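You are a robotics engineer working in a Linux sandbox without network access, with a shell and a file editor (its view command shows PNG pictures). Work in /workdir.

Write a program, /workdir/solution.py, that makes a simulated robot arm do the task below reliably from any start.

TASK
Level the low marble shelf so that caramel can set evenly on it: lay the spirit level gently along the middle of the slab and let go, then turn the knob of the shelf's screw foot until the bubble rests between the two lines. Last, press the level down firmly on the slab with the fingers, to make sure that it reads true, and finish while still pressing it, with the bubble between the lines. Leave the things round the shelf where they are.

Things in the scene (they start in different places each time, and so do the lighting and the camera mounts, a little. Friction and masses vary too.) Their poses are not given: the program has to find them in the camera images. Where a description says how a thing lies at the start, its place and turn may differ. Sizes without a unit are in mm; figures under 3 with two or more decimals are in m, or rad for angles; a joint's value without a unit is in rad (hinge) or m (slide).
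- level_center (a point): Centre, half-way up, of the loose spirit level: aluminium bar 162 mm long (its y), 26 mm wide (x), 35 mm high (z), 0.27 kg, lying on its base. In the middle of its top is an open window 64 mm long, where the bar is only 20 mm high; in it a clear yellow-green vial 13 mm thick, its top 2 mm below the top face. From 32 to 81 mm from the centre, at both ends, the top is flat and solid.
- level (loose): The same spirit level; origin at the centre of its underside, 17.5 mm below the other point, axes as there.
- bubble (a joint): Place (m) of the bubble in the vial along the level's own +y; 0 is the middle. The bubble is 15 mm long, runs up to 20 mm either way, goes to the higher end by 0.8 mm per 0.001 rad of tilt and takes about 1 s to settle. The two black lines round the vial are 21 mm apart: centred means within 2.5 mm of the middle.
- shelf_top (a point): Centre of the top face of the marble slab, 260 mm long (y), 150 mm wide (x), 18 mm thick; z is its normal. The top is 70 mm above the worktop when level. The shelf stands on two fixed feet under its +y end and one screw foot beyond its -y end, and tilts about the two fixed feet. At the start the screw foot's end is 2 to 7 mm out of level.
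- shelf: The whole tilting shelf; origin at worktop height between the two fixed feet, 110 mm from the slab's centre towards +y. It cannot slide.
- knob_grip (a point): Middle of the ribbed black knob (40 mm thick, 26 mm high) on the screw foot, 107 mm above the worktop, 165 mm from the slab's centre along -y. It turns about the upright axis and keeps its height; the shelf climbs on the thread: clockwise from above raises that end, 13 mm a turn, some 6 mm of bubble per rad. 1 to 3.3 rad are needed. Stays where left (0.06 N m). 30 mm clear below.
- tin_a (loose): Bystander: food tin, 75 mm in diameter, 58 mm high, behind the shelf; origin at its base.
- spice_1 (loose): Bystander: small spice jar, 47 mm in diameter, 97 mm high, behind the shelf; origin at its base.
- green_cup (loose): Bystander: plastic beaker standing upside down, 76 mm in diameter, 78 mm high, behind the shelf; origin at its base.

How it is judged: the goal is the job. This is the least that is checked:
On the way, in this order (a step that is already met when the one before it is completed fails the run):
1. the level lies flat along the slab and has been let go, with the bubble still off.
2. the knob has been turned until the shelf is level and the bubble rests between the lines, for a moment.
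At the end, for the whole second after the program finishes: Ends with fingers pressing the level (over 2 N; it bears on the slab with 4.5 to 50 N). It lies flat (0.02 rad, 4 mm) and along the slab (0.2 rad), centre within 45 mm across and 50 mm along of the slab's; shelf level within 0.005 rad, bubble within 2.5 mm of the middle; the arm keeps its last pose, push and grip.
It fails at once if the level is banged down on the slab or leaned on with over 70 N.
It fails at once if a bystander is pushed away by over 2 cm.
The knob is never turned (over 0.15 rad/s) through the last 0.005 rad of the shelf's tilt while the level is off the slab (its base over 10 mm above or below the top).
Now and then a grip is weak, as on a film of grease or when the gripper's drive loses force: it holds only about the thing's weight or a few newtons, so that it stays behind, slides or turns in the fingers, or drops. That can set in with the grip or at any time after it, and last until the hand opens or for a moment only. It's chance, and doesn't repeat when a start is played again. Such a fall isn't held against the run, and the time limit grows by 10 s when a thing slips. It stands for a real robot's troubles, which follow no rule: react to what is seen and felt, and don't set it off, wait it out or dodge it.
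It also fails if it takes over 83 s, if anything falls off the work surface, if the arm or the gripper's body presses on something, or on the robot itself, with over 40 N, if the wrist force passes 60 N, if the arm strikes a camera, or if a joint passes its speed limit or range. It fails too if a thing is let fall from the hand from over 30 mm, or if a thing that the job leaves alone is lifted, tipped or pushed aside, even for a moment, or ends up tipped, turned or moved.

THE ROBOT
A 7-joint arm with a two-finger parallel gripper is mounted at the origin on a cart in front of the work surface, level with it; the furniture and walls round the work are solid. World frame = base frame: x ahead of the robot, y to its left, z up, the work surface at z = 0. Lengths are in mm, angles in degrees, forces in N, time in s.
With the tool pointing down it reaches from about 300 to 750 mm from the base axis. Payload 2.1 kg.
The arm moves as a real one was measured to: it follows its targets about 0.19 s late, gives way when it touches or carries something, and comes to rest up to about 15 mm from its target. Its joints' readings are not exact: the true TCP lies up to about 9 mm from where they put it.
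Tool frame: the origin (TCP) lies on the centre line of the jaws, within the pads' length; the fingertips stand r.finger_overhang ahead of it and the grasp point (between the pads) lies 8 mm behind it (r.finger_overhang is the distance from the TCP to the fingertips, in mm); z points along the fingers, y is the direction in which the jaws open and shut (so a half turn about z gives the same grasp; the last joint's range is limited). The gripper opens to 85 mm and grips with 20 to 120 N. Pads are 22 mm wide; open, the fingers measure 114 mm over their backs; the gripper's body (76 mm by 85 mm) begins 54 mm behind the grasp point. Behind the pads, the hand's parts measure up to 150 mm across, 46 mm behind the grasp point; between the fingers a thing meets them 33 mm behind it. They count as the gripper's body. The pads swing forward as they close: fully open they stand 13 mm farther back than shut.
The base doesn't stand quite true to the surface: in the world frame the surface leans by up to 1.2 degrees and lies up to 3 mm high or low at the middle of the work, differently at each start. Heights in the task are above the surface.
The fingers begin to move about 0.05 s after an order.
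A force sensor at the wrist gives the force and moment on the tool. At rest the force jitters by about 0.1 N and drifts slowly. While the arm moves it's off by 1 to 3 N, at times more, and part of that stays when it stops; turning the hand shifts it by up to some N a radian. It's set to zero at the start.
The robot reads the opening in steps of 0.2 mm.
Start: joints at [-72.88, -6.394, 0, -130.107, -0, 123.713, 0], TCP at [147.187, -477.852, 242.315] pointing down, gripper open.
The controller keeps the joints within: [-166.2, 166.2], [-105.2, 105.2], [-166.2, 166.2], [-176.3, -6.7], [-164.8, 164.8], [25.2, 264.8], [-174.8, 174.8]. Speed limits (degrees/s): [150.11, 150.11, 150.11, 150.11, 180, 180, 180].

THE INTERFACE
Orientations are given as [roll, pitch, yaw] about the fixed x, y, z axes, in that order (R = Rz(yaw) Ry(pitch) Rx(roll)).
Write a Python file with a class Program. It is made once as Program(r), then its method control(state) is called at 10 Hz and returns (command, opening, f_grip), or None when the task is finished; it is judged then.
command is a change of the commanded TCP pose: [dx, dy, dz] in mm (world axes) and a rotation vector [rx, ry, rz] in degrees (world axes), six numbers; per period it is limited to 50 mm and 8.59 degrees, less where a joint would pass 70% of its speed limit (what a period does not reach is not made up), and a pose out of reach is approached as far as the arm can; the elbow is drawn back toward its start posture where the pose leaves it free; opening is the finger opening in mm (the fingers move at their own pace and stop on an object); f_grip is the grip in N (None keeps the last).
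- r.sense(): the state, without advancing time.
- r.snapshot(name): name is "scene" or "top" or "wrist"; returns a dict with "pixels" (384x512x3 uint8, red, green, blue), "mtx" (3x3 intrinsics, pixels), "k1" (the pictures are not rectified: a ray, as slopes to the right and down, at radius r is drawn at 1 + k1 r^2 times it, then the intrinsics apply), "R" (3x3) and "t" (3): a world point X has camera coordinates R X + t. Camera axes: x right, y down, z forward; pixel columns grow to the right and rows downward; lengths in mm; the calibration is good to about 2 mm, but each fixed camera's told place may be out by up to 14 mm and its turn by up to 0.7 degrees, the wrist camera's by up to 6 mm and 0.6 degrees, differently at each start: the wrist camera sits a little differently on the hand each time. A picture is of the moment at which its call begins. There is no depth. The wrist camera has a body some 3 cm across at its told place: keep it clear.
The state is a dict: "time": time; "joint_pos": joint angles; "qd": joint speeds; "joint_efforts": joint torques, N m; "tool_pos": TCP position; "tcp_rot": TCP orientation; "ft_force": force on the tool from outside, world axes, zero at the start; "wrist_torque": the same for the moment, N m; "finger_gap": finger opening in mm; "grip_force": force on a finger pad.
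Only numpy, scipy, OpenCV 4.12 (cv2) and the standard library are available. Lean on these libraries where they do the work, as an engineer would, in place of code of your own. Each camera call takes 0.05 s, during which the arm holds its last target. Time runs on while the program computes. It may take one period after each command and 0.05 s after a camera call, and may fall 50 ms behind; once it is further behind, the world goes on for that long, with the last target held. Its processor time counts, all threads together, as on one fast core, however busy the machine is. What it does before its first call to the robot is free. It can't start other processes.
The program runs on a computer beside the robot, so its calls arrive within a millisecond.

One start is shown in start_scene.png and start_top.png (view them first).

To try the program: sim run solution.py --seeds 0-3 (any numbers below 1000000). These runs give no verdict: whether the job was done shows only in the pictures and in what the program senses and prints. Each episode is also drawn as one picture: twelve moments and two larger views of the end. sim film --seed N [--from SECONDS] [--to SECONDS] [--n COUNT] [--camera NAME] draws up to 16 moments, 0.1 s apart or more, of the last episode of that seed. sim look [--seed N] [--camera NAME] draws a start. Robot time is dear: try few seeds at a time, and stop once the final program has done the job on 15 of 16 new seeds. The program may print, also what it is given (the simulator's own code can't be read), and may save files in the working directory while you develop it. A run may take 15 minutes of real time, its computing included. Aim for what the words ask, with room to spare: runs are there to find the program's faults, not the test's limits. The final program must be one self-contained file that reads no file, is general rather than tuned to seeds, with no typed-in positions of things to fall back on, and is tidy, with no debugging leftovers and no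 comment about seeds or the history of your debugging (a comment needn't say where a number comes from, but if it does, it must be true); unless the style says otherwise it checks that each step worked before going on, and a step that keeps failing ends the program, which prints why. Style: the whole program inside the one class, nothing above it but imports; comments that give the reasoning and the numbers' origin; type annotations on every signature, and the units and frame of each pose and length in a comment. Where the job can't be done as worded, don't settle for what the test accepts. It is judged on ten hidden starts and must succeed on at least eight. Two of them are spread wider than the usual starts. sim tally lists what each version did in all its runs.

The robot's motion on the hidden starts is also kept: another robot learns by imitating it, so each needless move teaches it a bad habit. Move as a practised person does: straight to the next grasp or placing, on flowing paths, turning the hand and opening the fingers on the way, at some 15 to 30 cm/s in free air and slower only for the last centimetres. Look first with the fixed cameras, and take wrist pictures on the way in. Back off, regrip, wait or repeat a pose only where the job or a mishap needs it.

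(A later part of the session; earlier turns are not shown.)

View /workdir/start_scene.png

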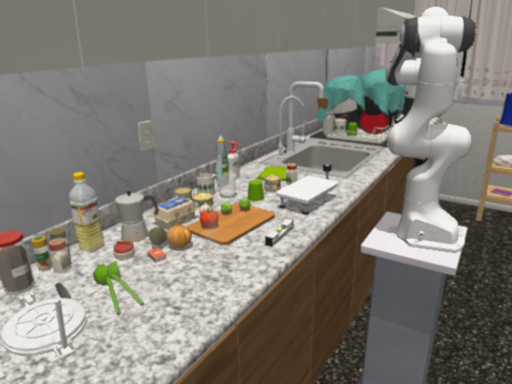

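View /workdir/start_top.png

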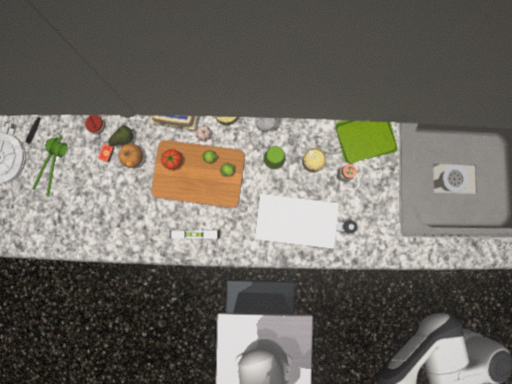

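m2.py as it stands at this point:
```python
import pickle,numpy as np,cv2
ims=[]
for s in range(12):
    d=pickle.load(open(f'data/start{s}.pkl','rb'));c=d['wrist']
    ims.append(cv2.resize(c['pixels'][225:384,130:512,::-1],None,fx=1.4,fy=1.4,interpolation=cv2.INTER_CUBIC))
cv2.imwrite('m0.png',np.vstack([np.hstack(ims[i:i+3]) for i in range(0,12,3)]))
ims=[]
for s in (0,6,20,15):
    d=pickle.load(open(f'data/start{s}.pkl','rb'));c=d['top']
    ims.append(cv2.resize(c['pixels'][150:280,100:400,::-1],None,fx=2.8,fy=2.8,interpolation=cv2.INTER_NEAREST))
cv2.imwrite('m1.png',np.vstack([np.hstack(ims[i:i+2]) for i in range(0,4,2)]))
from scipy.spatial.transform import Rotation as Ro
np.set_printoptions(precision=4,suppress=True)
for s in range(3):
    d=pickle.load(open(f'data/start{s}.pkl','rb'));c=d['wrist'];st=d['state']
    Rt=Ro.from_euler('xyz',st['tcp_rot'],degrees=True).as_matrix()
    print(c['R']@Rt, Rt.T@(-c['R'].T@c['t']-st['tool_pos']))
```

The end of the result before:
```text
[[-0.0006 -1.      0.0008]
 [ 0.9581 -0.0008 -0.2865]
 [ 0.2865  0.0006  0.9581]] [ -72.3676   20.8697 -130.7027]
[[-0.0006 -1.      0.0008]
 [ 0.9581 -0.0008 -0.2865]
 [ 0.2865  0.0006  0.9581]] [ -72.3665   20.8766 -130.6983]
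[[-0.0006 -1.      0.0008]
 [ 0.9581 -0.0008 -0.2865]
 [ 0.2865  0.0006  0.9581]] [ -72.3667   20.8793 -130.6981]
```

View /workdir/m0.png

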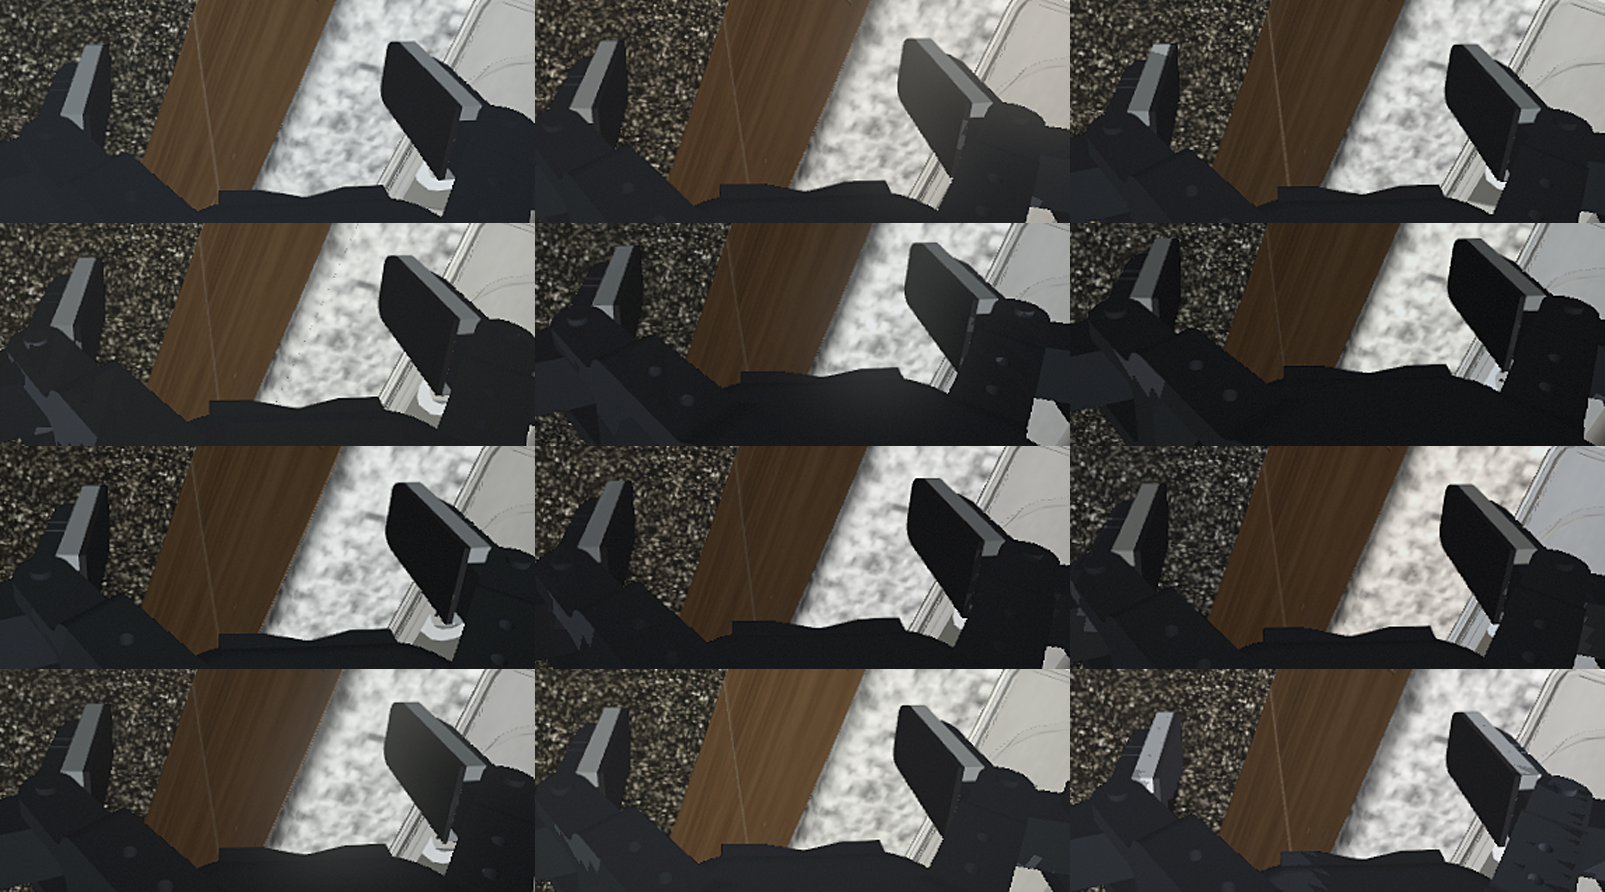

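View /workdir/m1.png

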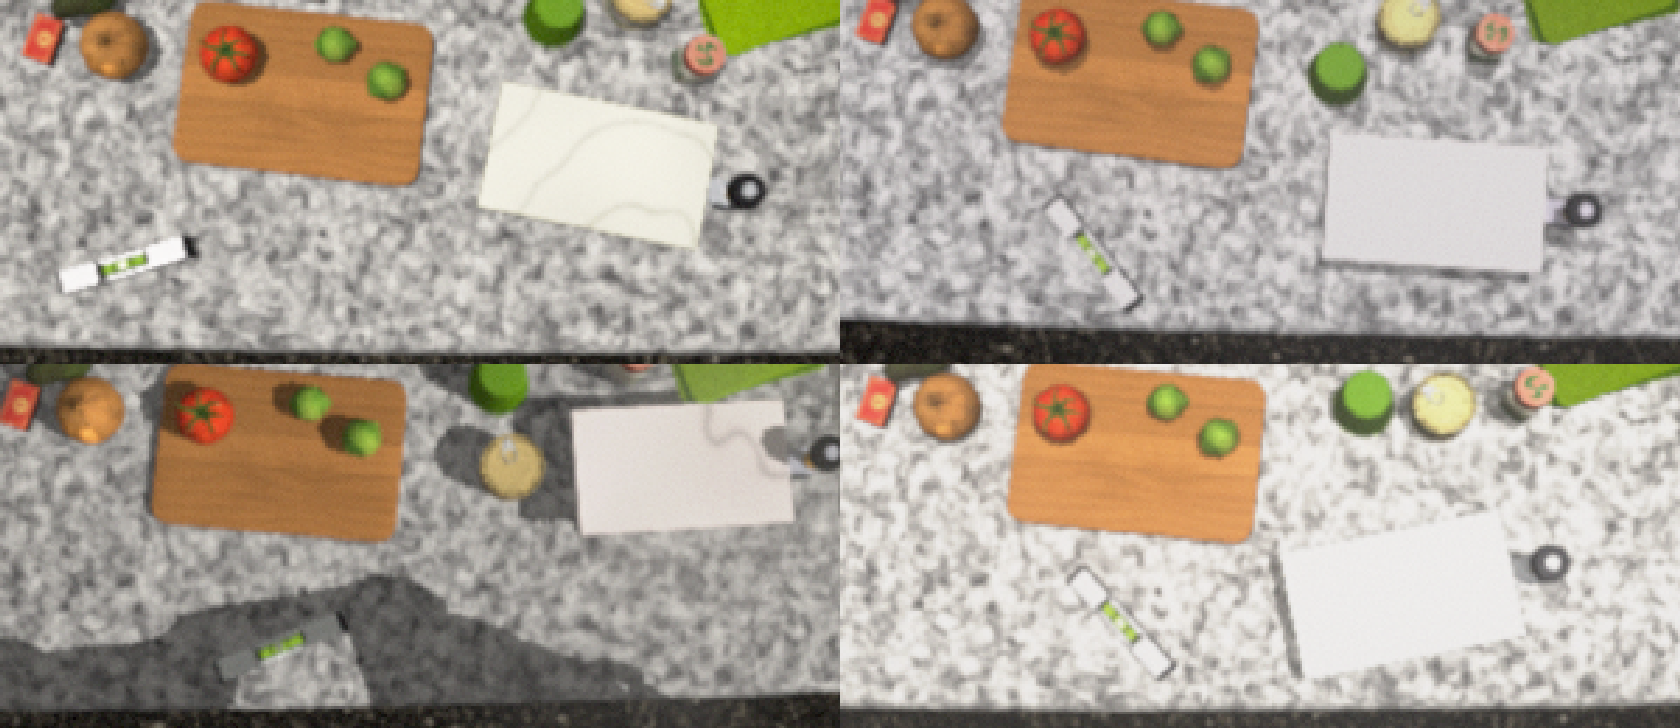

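```bash
cd /workdir; cat > top.py <<'E'
import pickle,numpy as np,cv2,time
cv2.setNumThreads(1)
def proj(c,X):
    p=X@c['R'].T+c['t'];u=p[...,:2]/p[...,2:];u=u*(1+c['k1']*(u**2).sum(-1,keepdims=True));return u*np.diag(c['mtx'])[:2]+c['mtx'][:2,2]
def plan(c,z,step):
    xs=np.arange(200,830,step);ys=np.arange(-640,680,step)
    X=np.stack([*np.meshgrid(xs,ys),np.full((len(ys),len(xs)),z)],-1).astype(np.float32)
    u=proj(c,X).astype(np.float32)
    return cv2.remap(c['pixels'],u[...,0],u[...,1],cv2.INTER_LINEAR).astype(np.float32),X
def grid(half,step,a):
    g=np.arange(-(half//step),half//step+1)*step;x,y=np.meshgrid(g,g)
    return x*np.cos(a)+y*np.sin(a), -x*np.sin(a)+y*np.cos(a)
def level(c):
    im,X=plan(c,30,3.)
    r,g,b=cv2.split(im)
    green=np.clip((np.minimum(g-b,2*(g-r)+0.3*(g-b)))/(g+20),0,0.35)/.35
    colour=np.clip((np.maximum(r,g)-b)/(np.maximum(r,g)+20)-.12,0,.25)/.25
    best=[]
    for a in np.radians(np.arange(0,180,10)):
        u,v=grid(42,3.,a)
        core=((abs(u)<27)&(abs(v)<5)).astype(np.float32); ring=((abs(u)<40)&(abs(v)<20)&((abs(u)>33)|(abs(v)>11))).astype(np.float32)
        s=cv2.filter2D(green,-1,core/core.sum())-2*cv2.filter2D(green,-1,ring/ring.sum())
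        i=np.unravel_index(s.argmax(),s.shape);best.append((s[i],a,X[i],s))
    s,a,p,_=max(best,key=lambda b:b[0])
    S=np.max([b[3] for b in best],0);S[np.linalg.norm(X-p,axis=-1)<50]=0
    near=np.linalg.norm(X-p,axis=-1)<45
    w=green[near]**2;P=X[near][:,:2];m=w@P/w.sum();C=(P-m).T*w@(P-m);e=np.linalg.eigh(C)[1][:,1]
    return s,S.max(),m,np.arctan2(e[1],e[0])
def slab(c):
    im,X=plan(c,70,3.)
    g=np.log(im.mean(-1)+10)
    gr=np.hypot(cv2.Sobel(g,-1,1,0),cv2.Sobel(g,-1,0,1))/8
    grey=im.mean(-1)
    sat=(im.max(-1)-im.min(-1))/(im.max(-1)+1)
    sm=np.exp(-(gr/0.015)**2)*(sat<.3)*(grey>90)
    sm=sm.astype(np.float32)
    kim,_=plan(c,112,3.);kg=np.log(kim.mean(-1)+10)
    u,v=grid(33,3.,0);rr=np.hypot(u,v);ring=((rr>10)&(rr<19))*1.;out=((rr>24)&(rr<33))*1.
    k=cv2.filter2D(kg,-1,out/out.sum()-ring/ring.sum())
    best=[]
    for a in np.radians(np.arange(50,131,4)):
        u,v=grid(165,3.,a)
        ins=((abs(u)<126)&(abs(v)<71))*1.;o=((abs(u)<146)&(abs(v)<91))-ins
        s=cv2.filter2D(sm,-1,ins/ins.sum()-o/o.sum())
        i=np.unravel_index(s.argmax(),s.shape);best.append((s[i],a,X[i],s))
    s,a,p,_=max(best,key=lambda b:b[0])
    S=np.max([b[3] for b in best],0);S[np.linalg.norm(X-p,axis=-1)<150]=0
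    kp=p[:2]-165*np.array([np.cos(a),np.sin(a)])
    kk=np.where(np.linalg.norm(X[...,:2]-kp,axis=-1)<30,k,-1);i=np.unravel_index(kk.argmax(),kk.shape)
    return s,S.max(),p[:2],np.degrees(a),kk[i],X[i][:2]-kp
if __name__=='__main__':
  np.set_printoptions(precision=1,suppress=True)
  for s in range(24):
    c=pickle.load(open(f'data/start{s}.pkl','rb'))['top']
    t=time.time();l=level(c);t1=time.time();b=slab(c);t2=time.time()
    print(s,'%.2f %.2f'%l[:2],l[2],'%.0f'%np.degrees(l[3]),'| %.2f %.2f'%b[:2],b[2],'%.0f %.2f'%b[3:5],b[5],'%.2f %.2f'%(t1-t,t2-t1))
E
python3 top.py
```

```text
0 0.77 0.44 [419.8 453.3] 106 | 0.73 0.41 [ 536. -112.] 78 1.04 [-1.7  2.4] 0.77 0.57
1 0.74 0.41 [388.5 298.4] 80 | 0.87 0.44 [464. -79.] 90 0.95 [3. 3.] 0.77 0.61
2 0.77 0.43 [410.4 268.9] 124 | 0.82 0.41 [ 479. -169.] 94 0.94 [ 3.5 -0.4] 0.77 0.57
3 0.72 0.42 [382.9 254.2] 125 | 0.86 0.43 [ 500. -211.] 90 0.71 [6. 3.] 0.75 0.56
4 0.82 0.41 [424.9 379.4] -154 | 0.83 0.43 [ 422. -115.] 78 0.96 [7.3 5.4] 0.75 0.56
5 0.74 0.44 [384.4 333.2] 77 | 0.84 0.44 [419. -58.] 86 0.73 [-3.5  2.6] 0.75 0.57
6 0.74 0.43 [398.  269.7] -139 | 0.87 0.41 [ 470. -139.] 86 0.62 [5.5 2.6] 0.75 0.56
7 0.77 0.41 [412.3 316.4] 155 | 0.87 0.44 [ 440. -178.] 94 0.88 [6.5 2.6] 0.75 0.56
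8 0.75 0.45 [414.3 236.8] 124 | 0.85 0.45 [ 434. -100.] 98 0.86 [-2.   1.4] 0.75 0.56
9 0.76 0.38 [499.5 348.1] 84 | 0.84 0.43 [506. -70.] 98 0.86 [-5.   1.4] 0.76 0.57
10 0.67 0.46 [385.6 250. ] 130 | 0.81 0.41 [ 428. -184.] 82 0.73 [2.  1.4] 0.76 0.57
11 0.81 0.42 [387.2 384.2] 62 | 0.77 0.40 [ 428. -124.] 90 0.99 [0. 3.] 0.76 0.57
12 0.80 0.41 [376.4 385.9] 100 | 0.87 0.43 [491. -82.] 94 0.79 [-2.5  2.6] 0.76 0.56
13 0.71 0.41 [476.3 359.3] 76 | 0.83 0.41 [569. -73.] 86 0.57 [-3.5 -0.4] 0.76 0.56
14 0.74 0.42 [378.3 421.6] 101 | 0.80 0.40 [413. -70.] 78 0.55 [ 4.3 -0.6] 0.75 0.55
15 0.68 0.45 [413.8 263.1] -137 | 0.80 0.43 [443. -67.] 102 0.53 [-4.3 -0.6] 0.77 0.55
16 0.83 0.40 [394.3 278.8] 88 | 0.89 0.43 [ 515. -124.] 86 0.80 [2.5 2.6] 0.77 0.56
17 0.77 0.45 [369.2 243.2] 62 | 0.73 0.41 [467. -97.] 90 0.66 [-9.  3.] 0.77 0.57
18 0.70 0.45 [407.8 325. ] 45 | 0.78 0.41 [449. -46.] 82 0.88 [-4.   4.4] 0.76 0.57
19 0.74 0.43 [418.4 430.5] 55 | 0.83 0.44 [518. -61.] 78 0.77 [4.3 2.4] 0.76 0.57
20 0.87 0.41 [378.8 224.8] 111 | 0.76 0.41 [ 584. -259.] 94 0.56 [-2.5 -3.4] 0.76 0.57
21 0.75 0.45 [422.2 429.8] 169 | 0.86 0.44 [ 539. -223.] 82 0.80 [-7.   1.4] 0.76 0.58
22 0.76 0.46 [390.2 384.2] 134 | 0.86 0.43 [ 407. -157.] 86 0.85 [ 2.5 -0.4] 0.76 0.57
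23 0.79 0.45 [418.6 300.4] 140 | 0.81 0.45 [ 551. -241.] 90 0.90 [-6.  0.] 0.76 0.56
```

```bash
cd /workdir; cat > mkfly.py <<'E'
src=open('top.py').read().split("if __name__")[0]
open('fly.py','w').write(src+'''
from scipy.spatial.transform import Rotation as Ro
class Program:
    def __init__(s,r):
        s.r=r;c=r.snapshot('top');s.id='%.0f'%((-c['R'].T@c['t'])[0]*10)
        s.l=level(c);s.b=slab(c);s.log=[];s.pics=[];s.st=r.sense()
        s.p=np.array([147.187,-477.852,242.315,-72.88]);s.op=85;s.g=s.run()
    def go(s,q,T,snap=3):
        p0=s.p.copy();q=np.array(q,float);t0=s.st['time'];k=0
        while True:
            u=min(1,(s.st['time']+.1-t0)/T);w=u*u*(3-2*u);n=p0+(q-p0)*w;d=n-s.p;s.p=n
            s.log.append((s.st,s.p.copy()))
            k+=1
            if k%snap==0: s.pics.append((s.r.sense(),s.r.snapshot('wrist')))
            yield ([*d[:3],0,0,d[3]],s.op,None)
            if u>=1:return
    def run(s):
        L=s.l[2];a=np.degrees(s.l[3])%180;yaw=a-180 if a>60 else a
        S=s.b[2];sa=s.b[3];K=S-165*np.array([np.cos(np.radians(sa)),np.sin(np.radians(sa))])
        yield from s.go([*K,175,-90],2.2)
        yield from s.go(s.p,1.0)
        yield from s.go([*S,220,-90],1.2)
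        s.op=55
        yield from s.go([*L,140,yaw],2.8)
        yield from s.go(s.p,.8)
        yield from s.go([*L,65,yaw],1)
        yield from s.go(s.p,1.5,5)
        s.op=0
        yield from s.go(s.p,1.2,5)
        pickle.dump((s.log,s.pics,s.l,s.b),open('data/fly%s.pkl'%s.id,'wb'));print(s.id)
    def control(s,st):
        s.st=st;return next(s.g,None)
''')
E
python3 mkfly.py; sim run fly.py --seeds 0,6,20; ls data/fly* pics
```

```text
seed 0: ran (14.06 s, 0.61 s of it while the program computed)
  peaks (forces smoothed over 0.04 s; joint_speed as a share of its limit): {'wrist_N': 1.51, 'joint_speed': 0.28}
  printed:
    4307
seed 6: ran (14.06 s, 0.61 s of it while the program computed)
  peaks (forces smoothed over 0.04 s; joint_speed as a share of its limit): {'wrist_N': 1.3, 'joint_speed': 0.26}
  printed:
    4254
seed 20: ran (13.93 s, 0.53 s of it while the program computed)
  peaks (forces smoothed over 0.04 s; joint_speed as a share of its limit): {'wrist_N': 1.41, 'joint_speed': 0.31}
  printed:
    4142
seed 0 drawn, picture: /workdir/pics/film_27_0.png
seed 6 drawn, picture: /workdir/pics/film_27_6.png
seed 20 drawn, picture: /workdir/pics/film_27_20.png
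3 run
data/fly4142.pkl
data/fly4254.pkl
data/fly4307.pkl

pics:
film_27_0.png
film_27_20.png
film_27_6.png
look_1.png
look_2.png
look_3.png
look_4.png
look_5.png
```

```bash
cd /workdir; cat > m3.py <<'E'
import pickle,numpy as np,cv2,sys
np.set_printoptions(precision=1,suppress=True,linewidth=200)
for k,i in enumerate((4307,4254,4142)):
    log,pics,l,b=pickle.load(open(f'data/fly{i}.pkl','rb'))
    if k==0:
        for st,p in log: print('%.2f'%st['time'],p,st['tool_pos']-p[:3],(st['tcp_rot']-[180,0,p[3]]+180)%360-180,st['ft_force'],'%.1f'%st['finger_gap'])
    n=len(pics);idx=[4,6,8,11,14,18,20,22,24,26,n-3,n-1];print(n)
    ims=[pics[j][1]['pixels'][...,::-1] for j in idx]
    cv2.imwrite(f'm{k}.png',np.vstack([np.hstack(ims[i:i+4]) for i in range(0,12,4)]))
E
python3 m3.py
```

View /workdir/m0.png

View /workdir/m2.png

View /workdir/pics/film_27_20.png

```text
0.66 [ 149.3 -476.6  241.9  -73. ] [-2.2 -0.9 -0.8] [-0.   0.1  0.1] [-0.1  0.  -0. ] 85.5
0.76 [ 155.4 -473.1  240.7  -73.3] [-8.3 -4.5  0.4] [0.  0.1 0.4] [-0.   0.1  0. ] 85.1
0.86 [ 165.2 -467.5  238.9  -73.7] [-18.  -10.    2.2] [-0.   0.1  0.9] [-0.1 -0.3  0.1] 85.1
1.01 [ 185.6 -455.7  235.   -74.7] [-35.9 -20.1   5.2] [-0.   0.3  1.9] [-0.1  0.1 -0.2] 85.1
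1.11 [ 202.6 -445.9  231.8  -75.6] [-47.9 -27.1   7.1] [-0.1  0.4  2.5] [-1.  -0.1  0.1] 85.1
1.21 [ 221.7 -434.9  228.2  -76.5] [-56.2 -31.9   8.1] [-0.2  0.7  2.9] [-0.3  0.6 -0.3] 85.1
1.36 [ 253.7 -416.4  222.1  -78. ] [-62.  -36.3   8.8] [-0.5  1.   3.7] [ 0.5  2.1 -1.2] 85.1
1.46 [ 276.6 -403.2  217.7  -79.1] [-68.8 -40.6  10. ] [-0.7  1.   4.2] [-0.6 -0.6 -0.7] 85.1
1.56 [ 300.3 -389.5  213.2  -80.3] [-72.5 -43.   11.1] [-0.7  0.9  4.2] [-1.8  0.   0.4] 85.1
1.71 [ 336.5 -368.7  206.4  -82. ] [-72.5 -41.1  12.8] [-0.8  0.7  4.6] [ 1.7  1.1 -0.5] 85.1
1.81 [ 360.5 -354.8  201.8  -83.2] [-77.1 -42.1  14.7] [-0.9  0.5  4.9] [-1.   0.7 -0.8] 85.1
1.91 [ 383.8 -341.4  197.4  -84.3] [-78.3 -41.8  15.4] [-0.9  0.3  4.5] [ 0.  -1.2  0.7] 85.1
2.06 [ 416.9 -322.3  191.1  -85.9] [-73.7 -34.3  12.6] [-0.8  0.2  4.5] [ 1.5  1.  -0.1] 85.1
2.16 [ 437.  -310.7  187.3  -86.9] [-74.3 -32.   11.7] [-0.7  0.3  4.4] [-1.1  0.3 -0.7] 85.1
2.26 [ 455.1 -300.3  183.9  -87.7] [-70.6 -29.3  11.5] [-0.4  0.4  3.7] [0.3 0.3 1.2] 85.1
2.41 [ 477.6 -287.3  179.6  -88.8] [-58.4 -21.    9.9] [-0.2  0.6  3.3] [ 2.   0.8 -0.4] 85.1
2.51 [ 489.  -280.7  177.4  -89.4] [-53.3 -17.5   8.3] [-0.2  0.7  3. ] [-0.7 -0.5 -1.1] 85.1
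2.61 [ 497.  -276.1  175.9  -89.8] [-45.4 -13.8   6.7] [-0.3  0.7  2.3] [-0.2 -0.5 -0.5] 85.1
2.76 [ 501.7 -273.4  175.   -90. ] [-27.1  -3.8   3. ] [-0.3  0.7  1.6] [ 1.9  1.7 -1.1] 85.1
2.86 [ 501.7 -273.4  175.   -90. ] [-17.3   1.7   0.3] [-0.3  0.8  1.1] [ 0.6 -0.2  0. ] 85.1
2.96 [ 501.7 -273.4  175.   -90. ] [-10.3   5.1  -1.5] [-0.2  0.9  0.8] [0.4 0.4 0.3] 85.1
3.06 [ 501.7 -273.4  175.   -90. ] [-6.2  6.6 -2.5] [-0.2  0.9  0.6] [0.8 0.3 0.2] 85.1
3.21 [ 501.7 -273.4  175.   -90. ] [-4.9  5.5 -2.8] [-0.2  0.8  0.5] [ 0.2 -0.2 -0.2] 85.1
3.31 [ 501.7 -273.4  175.   -90. ] [-5.1  4.3 -2.7] [-0.2  0.8  0.4] [ 0.4 -0.2 -0.1] 85.1
3.41 [ 501.7 -273.4  175.   -90. ] [-5.3  3.5 -2.7] [-0.2  0.7  0.3] [-0.1 -0.1  0.1] 85.1
3.56 [ 501.7 -273.4  175.   -90. ] [-5.4  3.2 -2.8] [-0.3  0.6  0.3] [ 0.1 -0.  -0.1] 85.1
3.66 [ 501.7 -273.4  175.   -90. ] [-5.3  3.2 -2.9] [-0.3  0.5  0.3] [ 0.   0.1 -0.2] 85.1
3.76 [ 501.7 -273.4  175.   -90. ] [-5.4  3.  -3. ] [-0.3  0.5  0.3] [ 0.2  0.1 -0. ] 85.1
3.91 [ 502.4 -270.2  175.9  -90. ] [-6.1 -0.5 -4. ] [-0.4  0.4  0.3] [ 0.3  0.2 -0.2] 85.1
4.01 [ 504.2 -261.4  178.3  -90. ] [-8.  -9.4 -6.5] [-0.4  0.3  0.4] [ 0.1  0.2 -0. ] 85.1
4.11 [ 507.1 -248.2  182.   -90. ] [-10.5 -22.2 -10.3] [-0.5  0.3  0.4] [ 0.2 -0.3  0.1] 85.1
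4.26 [ 512.5 -222.3  189.2  -90. ] [-13.2 -42.7 -17.6] [-0.5  0.2  0.6] [ 0.3 -0.9  0.5] 85.1
4.36 [ 516.7 -202.8  194.7  -90. ] [-13.7 -55.4 -22.8] [-0.5  0.2  0.7] [-0.4 -1.  -0.9] 85.1
4.46 [ 521.  -182.6  200.3  -90. ] [-11.3 -63.6 -26.2] [-0.3  0.1  0.7] [ 0.6 -0.4 -1.5] 85.1
4.61 [ 527.1 -153.8  208.3  -90. ] [ -4.8 -64.5 -26.4] [ 0.1 -0.2  0.9] [1.3 0.8 0.1] 85.1
4.71 [ 530.6 -137.2  213.   -90. ] [ -3.2 -63.2 -25.3] [ 0.2 -0.3  1. ] [-0.2 -1.3  0.3] 85.1
4.81 [ 533.5 -124.   216.7  -90. ] [ -1.6 -56.4 -22.9] [ 0.2 -0.3  0.9] [-0.  -1.6 -0.5] 85.1
4.96 [ 535.8 -112.8  219.8  -90. ] [  2.5 -35.6 -16.3] [ 0.3 -0.4  1. ] [0.9 1.1 0.8] 85.1
5.06 [ 536. -112.  220.  -90.] [  4.3 -22.3 -11.9] [ 0.3 -0.5  1.1] [ 0.2 -0.1 -0.5] 85.1
5.16 [ 535.6 -109.9  219.7  -89.9] [  6.1 -14.2  -8.5] [ 0.3 -0.5  0.9] [-0.7 -0.3 -1.2] 85.1
5.26 [ 534.3 -103.8  218.8  -89.8] [  8.3 -13.3  -5.7] [ 0.3 -0.5  0.8] [0.5 0.1 0.3] 79.5
5.36 [532.3 -93.9 217.4 -89.5] [ 10.8 -19.6  -3.9] [ 0.3 -0.5  0.5] [0.3 0.3 0.3] 65.8
5.51 [528.  -72.9 214.5 -88.9] [ 14.1 -36.4  -2.4] [ 0.1 -0.4 -0. ] [ 0.1 -0.7  0.2] 55.1
5.61 [524.3 -55.1 212.  -88.4] [ 16.4 -49.4  -1.3] [-0.1 -0.3 -0.4] [ 0.5 -0.6  0.3] 55.1
5.71 [520.1 -34.8 209.1 -87.8] [ 18.  -58.9  -0.5] [-0.4 -0.1 -0.7] [ 0.8 -2.3  0.9] 55.1
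5.86 [513.    0.1 204.1 -86.8] [ 19.1 -67.8   1.2] [-1. -0. -1.] [ 0.2 -0.4 -0.2] 55.1
5.96 [507.7  25.7 200.5 -86.1] [ 20.1 -76.6   3.5] [-1.3 -0.  -1.2] [ 1.3 -0.6  0.7] 55.1
6.06 [502.1  52.8 196.7 -85.3] [ 21.2 -81.8   5.1] [-1.5  0.1 -1.4] [ 1.1 -1.   0.3] 55.1
6.21 [493.3  95.7 190.6 -84.1] [ 21.6 -83.    5.8] [-1.6 -0.  -1.4] [-1.   0.4  0.5] 55.1
6.31 [487.2 125.4 186.4 -83.2] [ 22.2 -89.6   7.1] [-1.6 -0.1 -1.6] [-1.1 -1.8 -0.1] 55.1
6.41 [481.  155.5 182.1 -82.4] [ 22.6 -92.7   7.7] [-1.5 -0.1 -1.7] [ 0.  -1.2 -0.1] 55.1
6.56 [471.7 200.9 175.7 -81.1] [ 20.3 -89.4   8.2] [-1.4 -0.2 -1.6] [-2.3 -0.7 -0.4] 55.1
6.66 [465.5 230.8 171.5 -80.2] [ 19.  -93.6  10.1] [-1.3 -0.3 -1.8] [ 2.1 -0.6 -0.2] 55.1
6.76 [459.5 260.1 167.3 -79.4] [ 17.4 -94.4  12.3] [-1.1 -0.2 -2. ] [ 0.6 -1.5  0.9] 55.1
6.91 [450.8 302.2 161.4 -78.2] [ 10.1 -87.4  12. ] [-0.9  0.1 -2. ] [-1.5  2.1  0.9] 55.1
7.01 [445.4 328.6 157.6 -77.4] [  7.5 -89.6  12.1] [-0.9  0.  -2. ] [-0.5 -0.5  0.7] 55.1
7.11 [440.3 353.3 154.1 -76.7] [  6.9 -88.6  12.4] [-0.8 -0.2 -2. ] [-0.   0.1  0.9] 55.1
7.26 [433.5 386.5 149.4 -75.8] [  3.9 -77.6  11.4] [-0.7 -0.2 -1.6] [-0.6  2.4 -0.5] 55.1
7.36 [429.6 405.6 146.7 -75.3] [  3.  -74.5  10.2] [-0.7 -0.1 -1.5] [ 0.5 -0.2  0.6] 55.1
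7.46 [426.2 422.  144.4 -74.8] [  2.8 -67.7   9.3] [-0.5 -0.  -1.3] [0.1 1.1 0.2] 55.1
7.61 [422.4 440.6 141.8 -74.3] [ -0.7 -49.1   6.8] [-0.3  0.5 -0.8] [-0.5  1.3 -0.9] 55.1
7.71 [420.7 448.6 140.7 -74. ] [ -2.4 -40.2   4.4] [-0.2  0.7 -0.6] [-0.5  1.2 -0.2] 55.1
7.81 [419.9 452.8 140.1 -73.9] [ -3.  -29.6   2.3] [-0.1  0.9 -0.3] [ 0.7  0.9 -0.4] 55.1
7.96 [419.8 453.3 140.  -73.9] [ -5.4 -11.3  -1.1] [-0.   1.1  0.1] [-0.3  1.2 -0.2] 55.1
8.06 [419.8 453.3 140.  -73.9] [-6.1 -4.9 -2.9] [-0.1  1.1  0.3] [-0.1  0.9 -0.5] 55.1
8.16 [419.8 453.3 140.  -73.9] [-5.2 -2.3 -3.9] [-0.   1.   0.4] [-0.4  0.3 -0. ] 55.1
8.26 [419.8 453.3 140.  -73.9] [-3.4 -2.2 -4.2] [0.1 0.8 0.4] [ 0.3 -0.1 -0. ] 55.1
8.41 [419.8 453.3 140.  -73.9] [-1.3 -3.  -4.4] [0.3 0.5 0.3] [-0.1 -0.   0.2] 55.1
8.51 [419.8 453.3 140.  -73.9] [-0.5 -3.3 -4.7] [0.4 0.3 0.3] [-0.1  0.5 -0. ] 55.1
8.61 [419.8 453.3 140.  -73.9] [ 0.1 -3.6 -5. ] [0.5 0.1 0.3] [-0.  -0.2 -0.3] 55.1
8.76 [419.8 453.3 140.  -73.9] [ 0.3 -3.5 -5.6] [ 0.6 -0.   0.1] [0.3 0.3 0.1] 55.1
8.86 [419.8 453.3 137.9 -73.9] [ 0.3 -3.3 -3.7] [ 0.6 -0.1  0. ] [-0.2  0.1 -0.3] 55.1
8.96 [419.8 453.3 132.2 -73.9] [ 0.4 -3.2  1.7] [ 0.6 -0.1 -0.1] [-0.1 -0.1  0.1] 55.1
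9.06 [419.8 453.3 123.8 -73.9] [ 0.3 -3.3  9.6] [ 0.5 -0.2 -0.3] [-0.4 -0.1  0. ] 55.1
9.21 [419.8 453.3 108.1 -73.9] [ 0.1 -4.  23.5] [ 0.4 -0.4 -0.4] [-0.3 -0.3 -0. ] 55.1
9.31 [419.8 453.3  96.9 -73.9] [-0.6 -4.8 31.6] [ 0.2 -0.6 -0.5] [ 0.  -0.3  0.4] 55.1
9.41 [419.8 453.3  86.1 -73.9] [-1.4 -6.  35.3] [-0.1 -0.9 -0.5] [-0.4 -0.1  2. ] 55.1
9.56 [419.8 453.3  72.8 -73.9] [-1.8 -5.9 31.4] [-0.5 -1.  -0.5] [ 0.5 -0.  -0.4] 55.1
9.66 [419.8 453.3  67.1 -73.9] [-1.9 -5.6 26. ] [-0.7 -0.9 -0.5] [ 0.8 -0.6  0.5] 55.1
9.76 [419.8 453.3  65.  -73.9] [-1.7 -5.4 17.3] [-0.8 -0.9 -0.5] [0.6 0.1 0.2] 55.1
9.91 [419.8 453.3  65.  -73.9] [-1.9 -5.4  3. ] [-0.9 -0.9 -0.5] [-0.3  0.6 -1.1] 55.1
10.01 [419.8 453.3  65.  -73.9] [-2.  -5.6 -2.1] [-0.9 -0.9 -0.5] [-0.4  0.5 -1.2] 55.1
10.11 [419.8 453.3  65.  -73.9] [-1.9 -5.7 -3.7] [-0.8 -1.  -0.5] [ 0.   0.1 -0.3] 55.1
10.21 [419.8 453.3  65.  -73.9] [-1.8 -5.5 -3.8] [-0.8 -1.  -0.5] [-0.1  0.3  0.1] 55.1
10.31 [419.8 453.3  65.  -73.9] [-1.8 -5.3 -4.1] [-0.8 -1.  -0.5] [ 0.1 -0.   0. ] 55.1
10.46 [419.8 453.3  65.  -73.9] [-1.9 -5.3 -4.4] [-0.8 -1.  -0.4] [0.1 0.1 0.1] 55.1
10.56 [419.8 453.3  65.  -73.9] [-1.9 -5.2 -4.6] [-0.8 -1.  -0.4] [-0.   0.2  0.1] 55.1
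10.66 [419.8 453.3  65.  -73.9] [-1.8 -5.3 -4.7] [-0.8 -1.  -0.4] [ 0.3 -0.1  0.2] 55.1
10.76 [419.8 453.3  65.  -73.9] [-1.8 -5.3 -4.9] [-0.8 -1.  -0.5] [-0.  -0.   0.2] 55.1
10.86 [419.8 453.3  65.  -73.9] [-1.8 -5.3 -5.1] [-0.8 -1.  -0.5] [0.  0.  0.1] 55.1
11.01 [419.8 453.3  65.  -73.9] [-1.9 -5.3 -5.3] [-0.8 -1.  -0.4] [0.1 0.1 0.1] 55.1
11.11 [419.8 453.3  65.  -73.9] [-1.9 -5.2 -5.4] [-0.8 -1.  -0.4] [-0.   0.1  0. ] 55.1
11.21 [419.8 453.3  65.  -73.9] [-1.9 -5.2 -5.5] [-0.8 -1.  -0.4] [-0.   0.2 -0.1] 55.1
11.31 [419.8 453.3  65.  -73.9] [-1.9 -5.3 -5.7] [-0.8 -1.  -0.4] [-0.1  0.  -0. ] 55.1
11.41 [419.8 453.3  65.  -73.9] [-1.9 -5.3 -5.8] [-0.8 -1.  -0.4] [ 0.1 -0.1 -0.1] 55.1
11.56 [419.8 453.3  65.  -73.9] [-1.9 -5.2 -5.9] [-0.8 -1.  -0.4] [-0.1  0.1  0.1] 55.1
11.66 [419.8 453.3  65.  -73.9] [-1.9 -5.2 -6. ] [-0.8 -1.  -0.4] [0.  0.1 0. ] 49.1
11.76 [419.8 453.3  65.  -73.9] [-1.9 -5.2 -6.1] [-0.8 -1.  -0.4] [ 0.   0.1 -0. ] 34.4
11.86 [419.8 453.3  65.  -73.9] [-1.9 -5.3 -6.2] [-0.8 -1.  -0.4] [-0.   0.2  0.1] 19.3
11.96 [419.8 453.3  65.  -73.9] [-1.9 -5.3 -6.3] [-0.8 -1.  -0.4] [ 0.2  0.1 -0. ] 4.1
12.11 [419.8 453.3  65.  -73.9] [-1.9 -5.3 -6.4] [-0.8 -1.  -0.4] [ 0.1  0.1 -0. ] 0.0
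12.21 [419.8 453.3  65.  -73.9] [-1.9 -5.2 -6.4] [-0.8 -1.  -0.4] [-0.   0.1  0.1] 0.0
12.31 [419.8 453.3  65.  -73.9] [-1.9 -5.2 -6.5] [-0.9 -1.  -0.4] [0.  0.1 0. ] 0.0
12.41 [419.8 453.3  65.  -73.9] [-1.9 -5.3 -6.5] [-0.9 -1.  -0.4] [-0.1  0.2 -0. ] 0.0
12.51 [419.8 453.3  65.  -73.9] [-1.9 -5.3 -6.6] [-0.9 -1.  -0.4] [ 0.1  0.3 -0. ] 0.0
12.66 [419.8 453.3  65.  -73.9] [-1.9 -5.3 -6.6] [-0.9 -1.  -0.4] [0.2 0.2 0.1] 0.0
30
30
29
```

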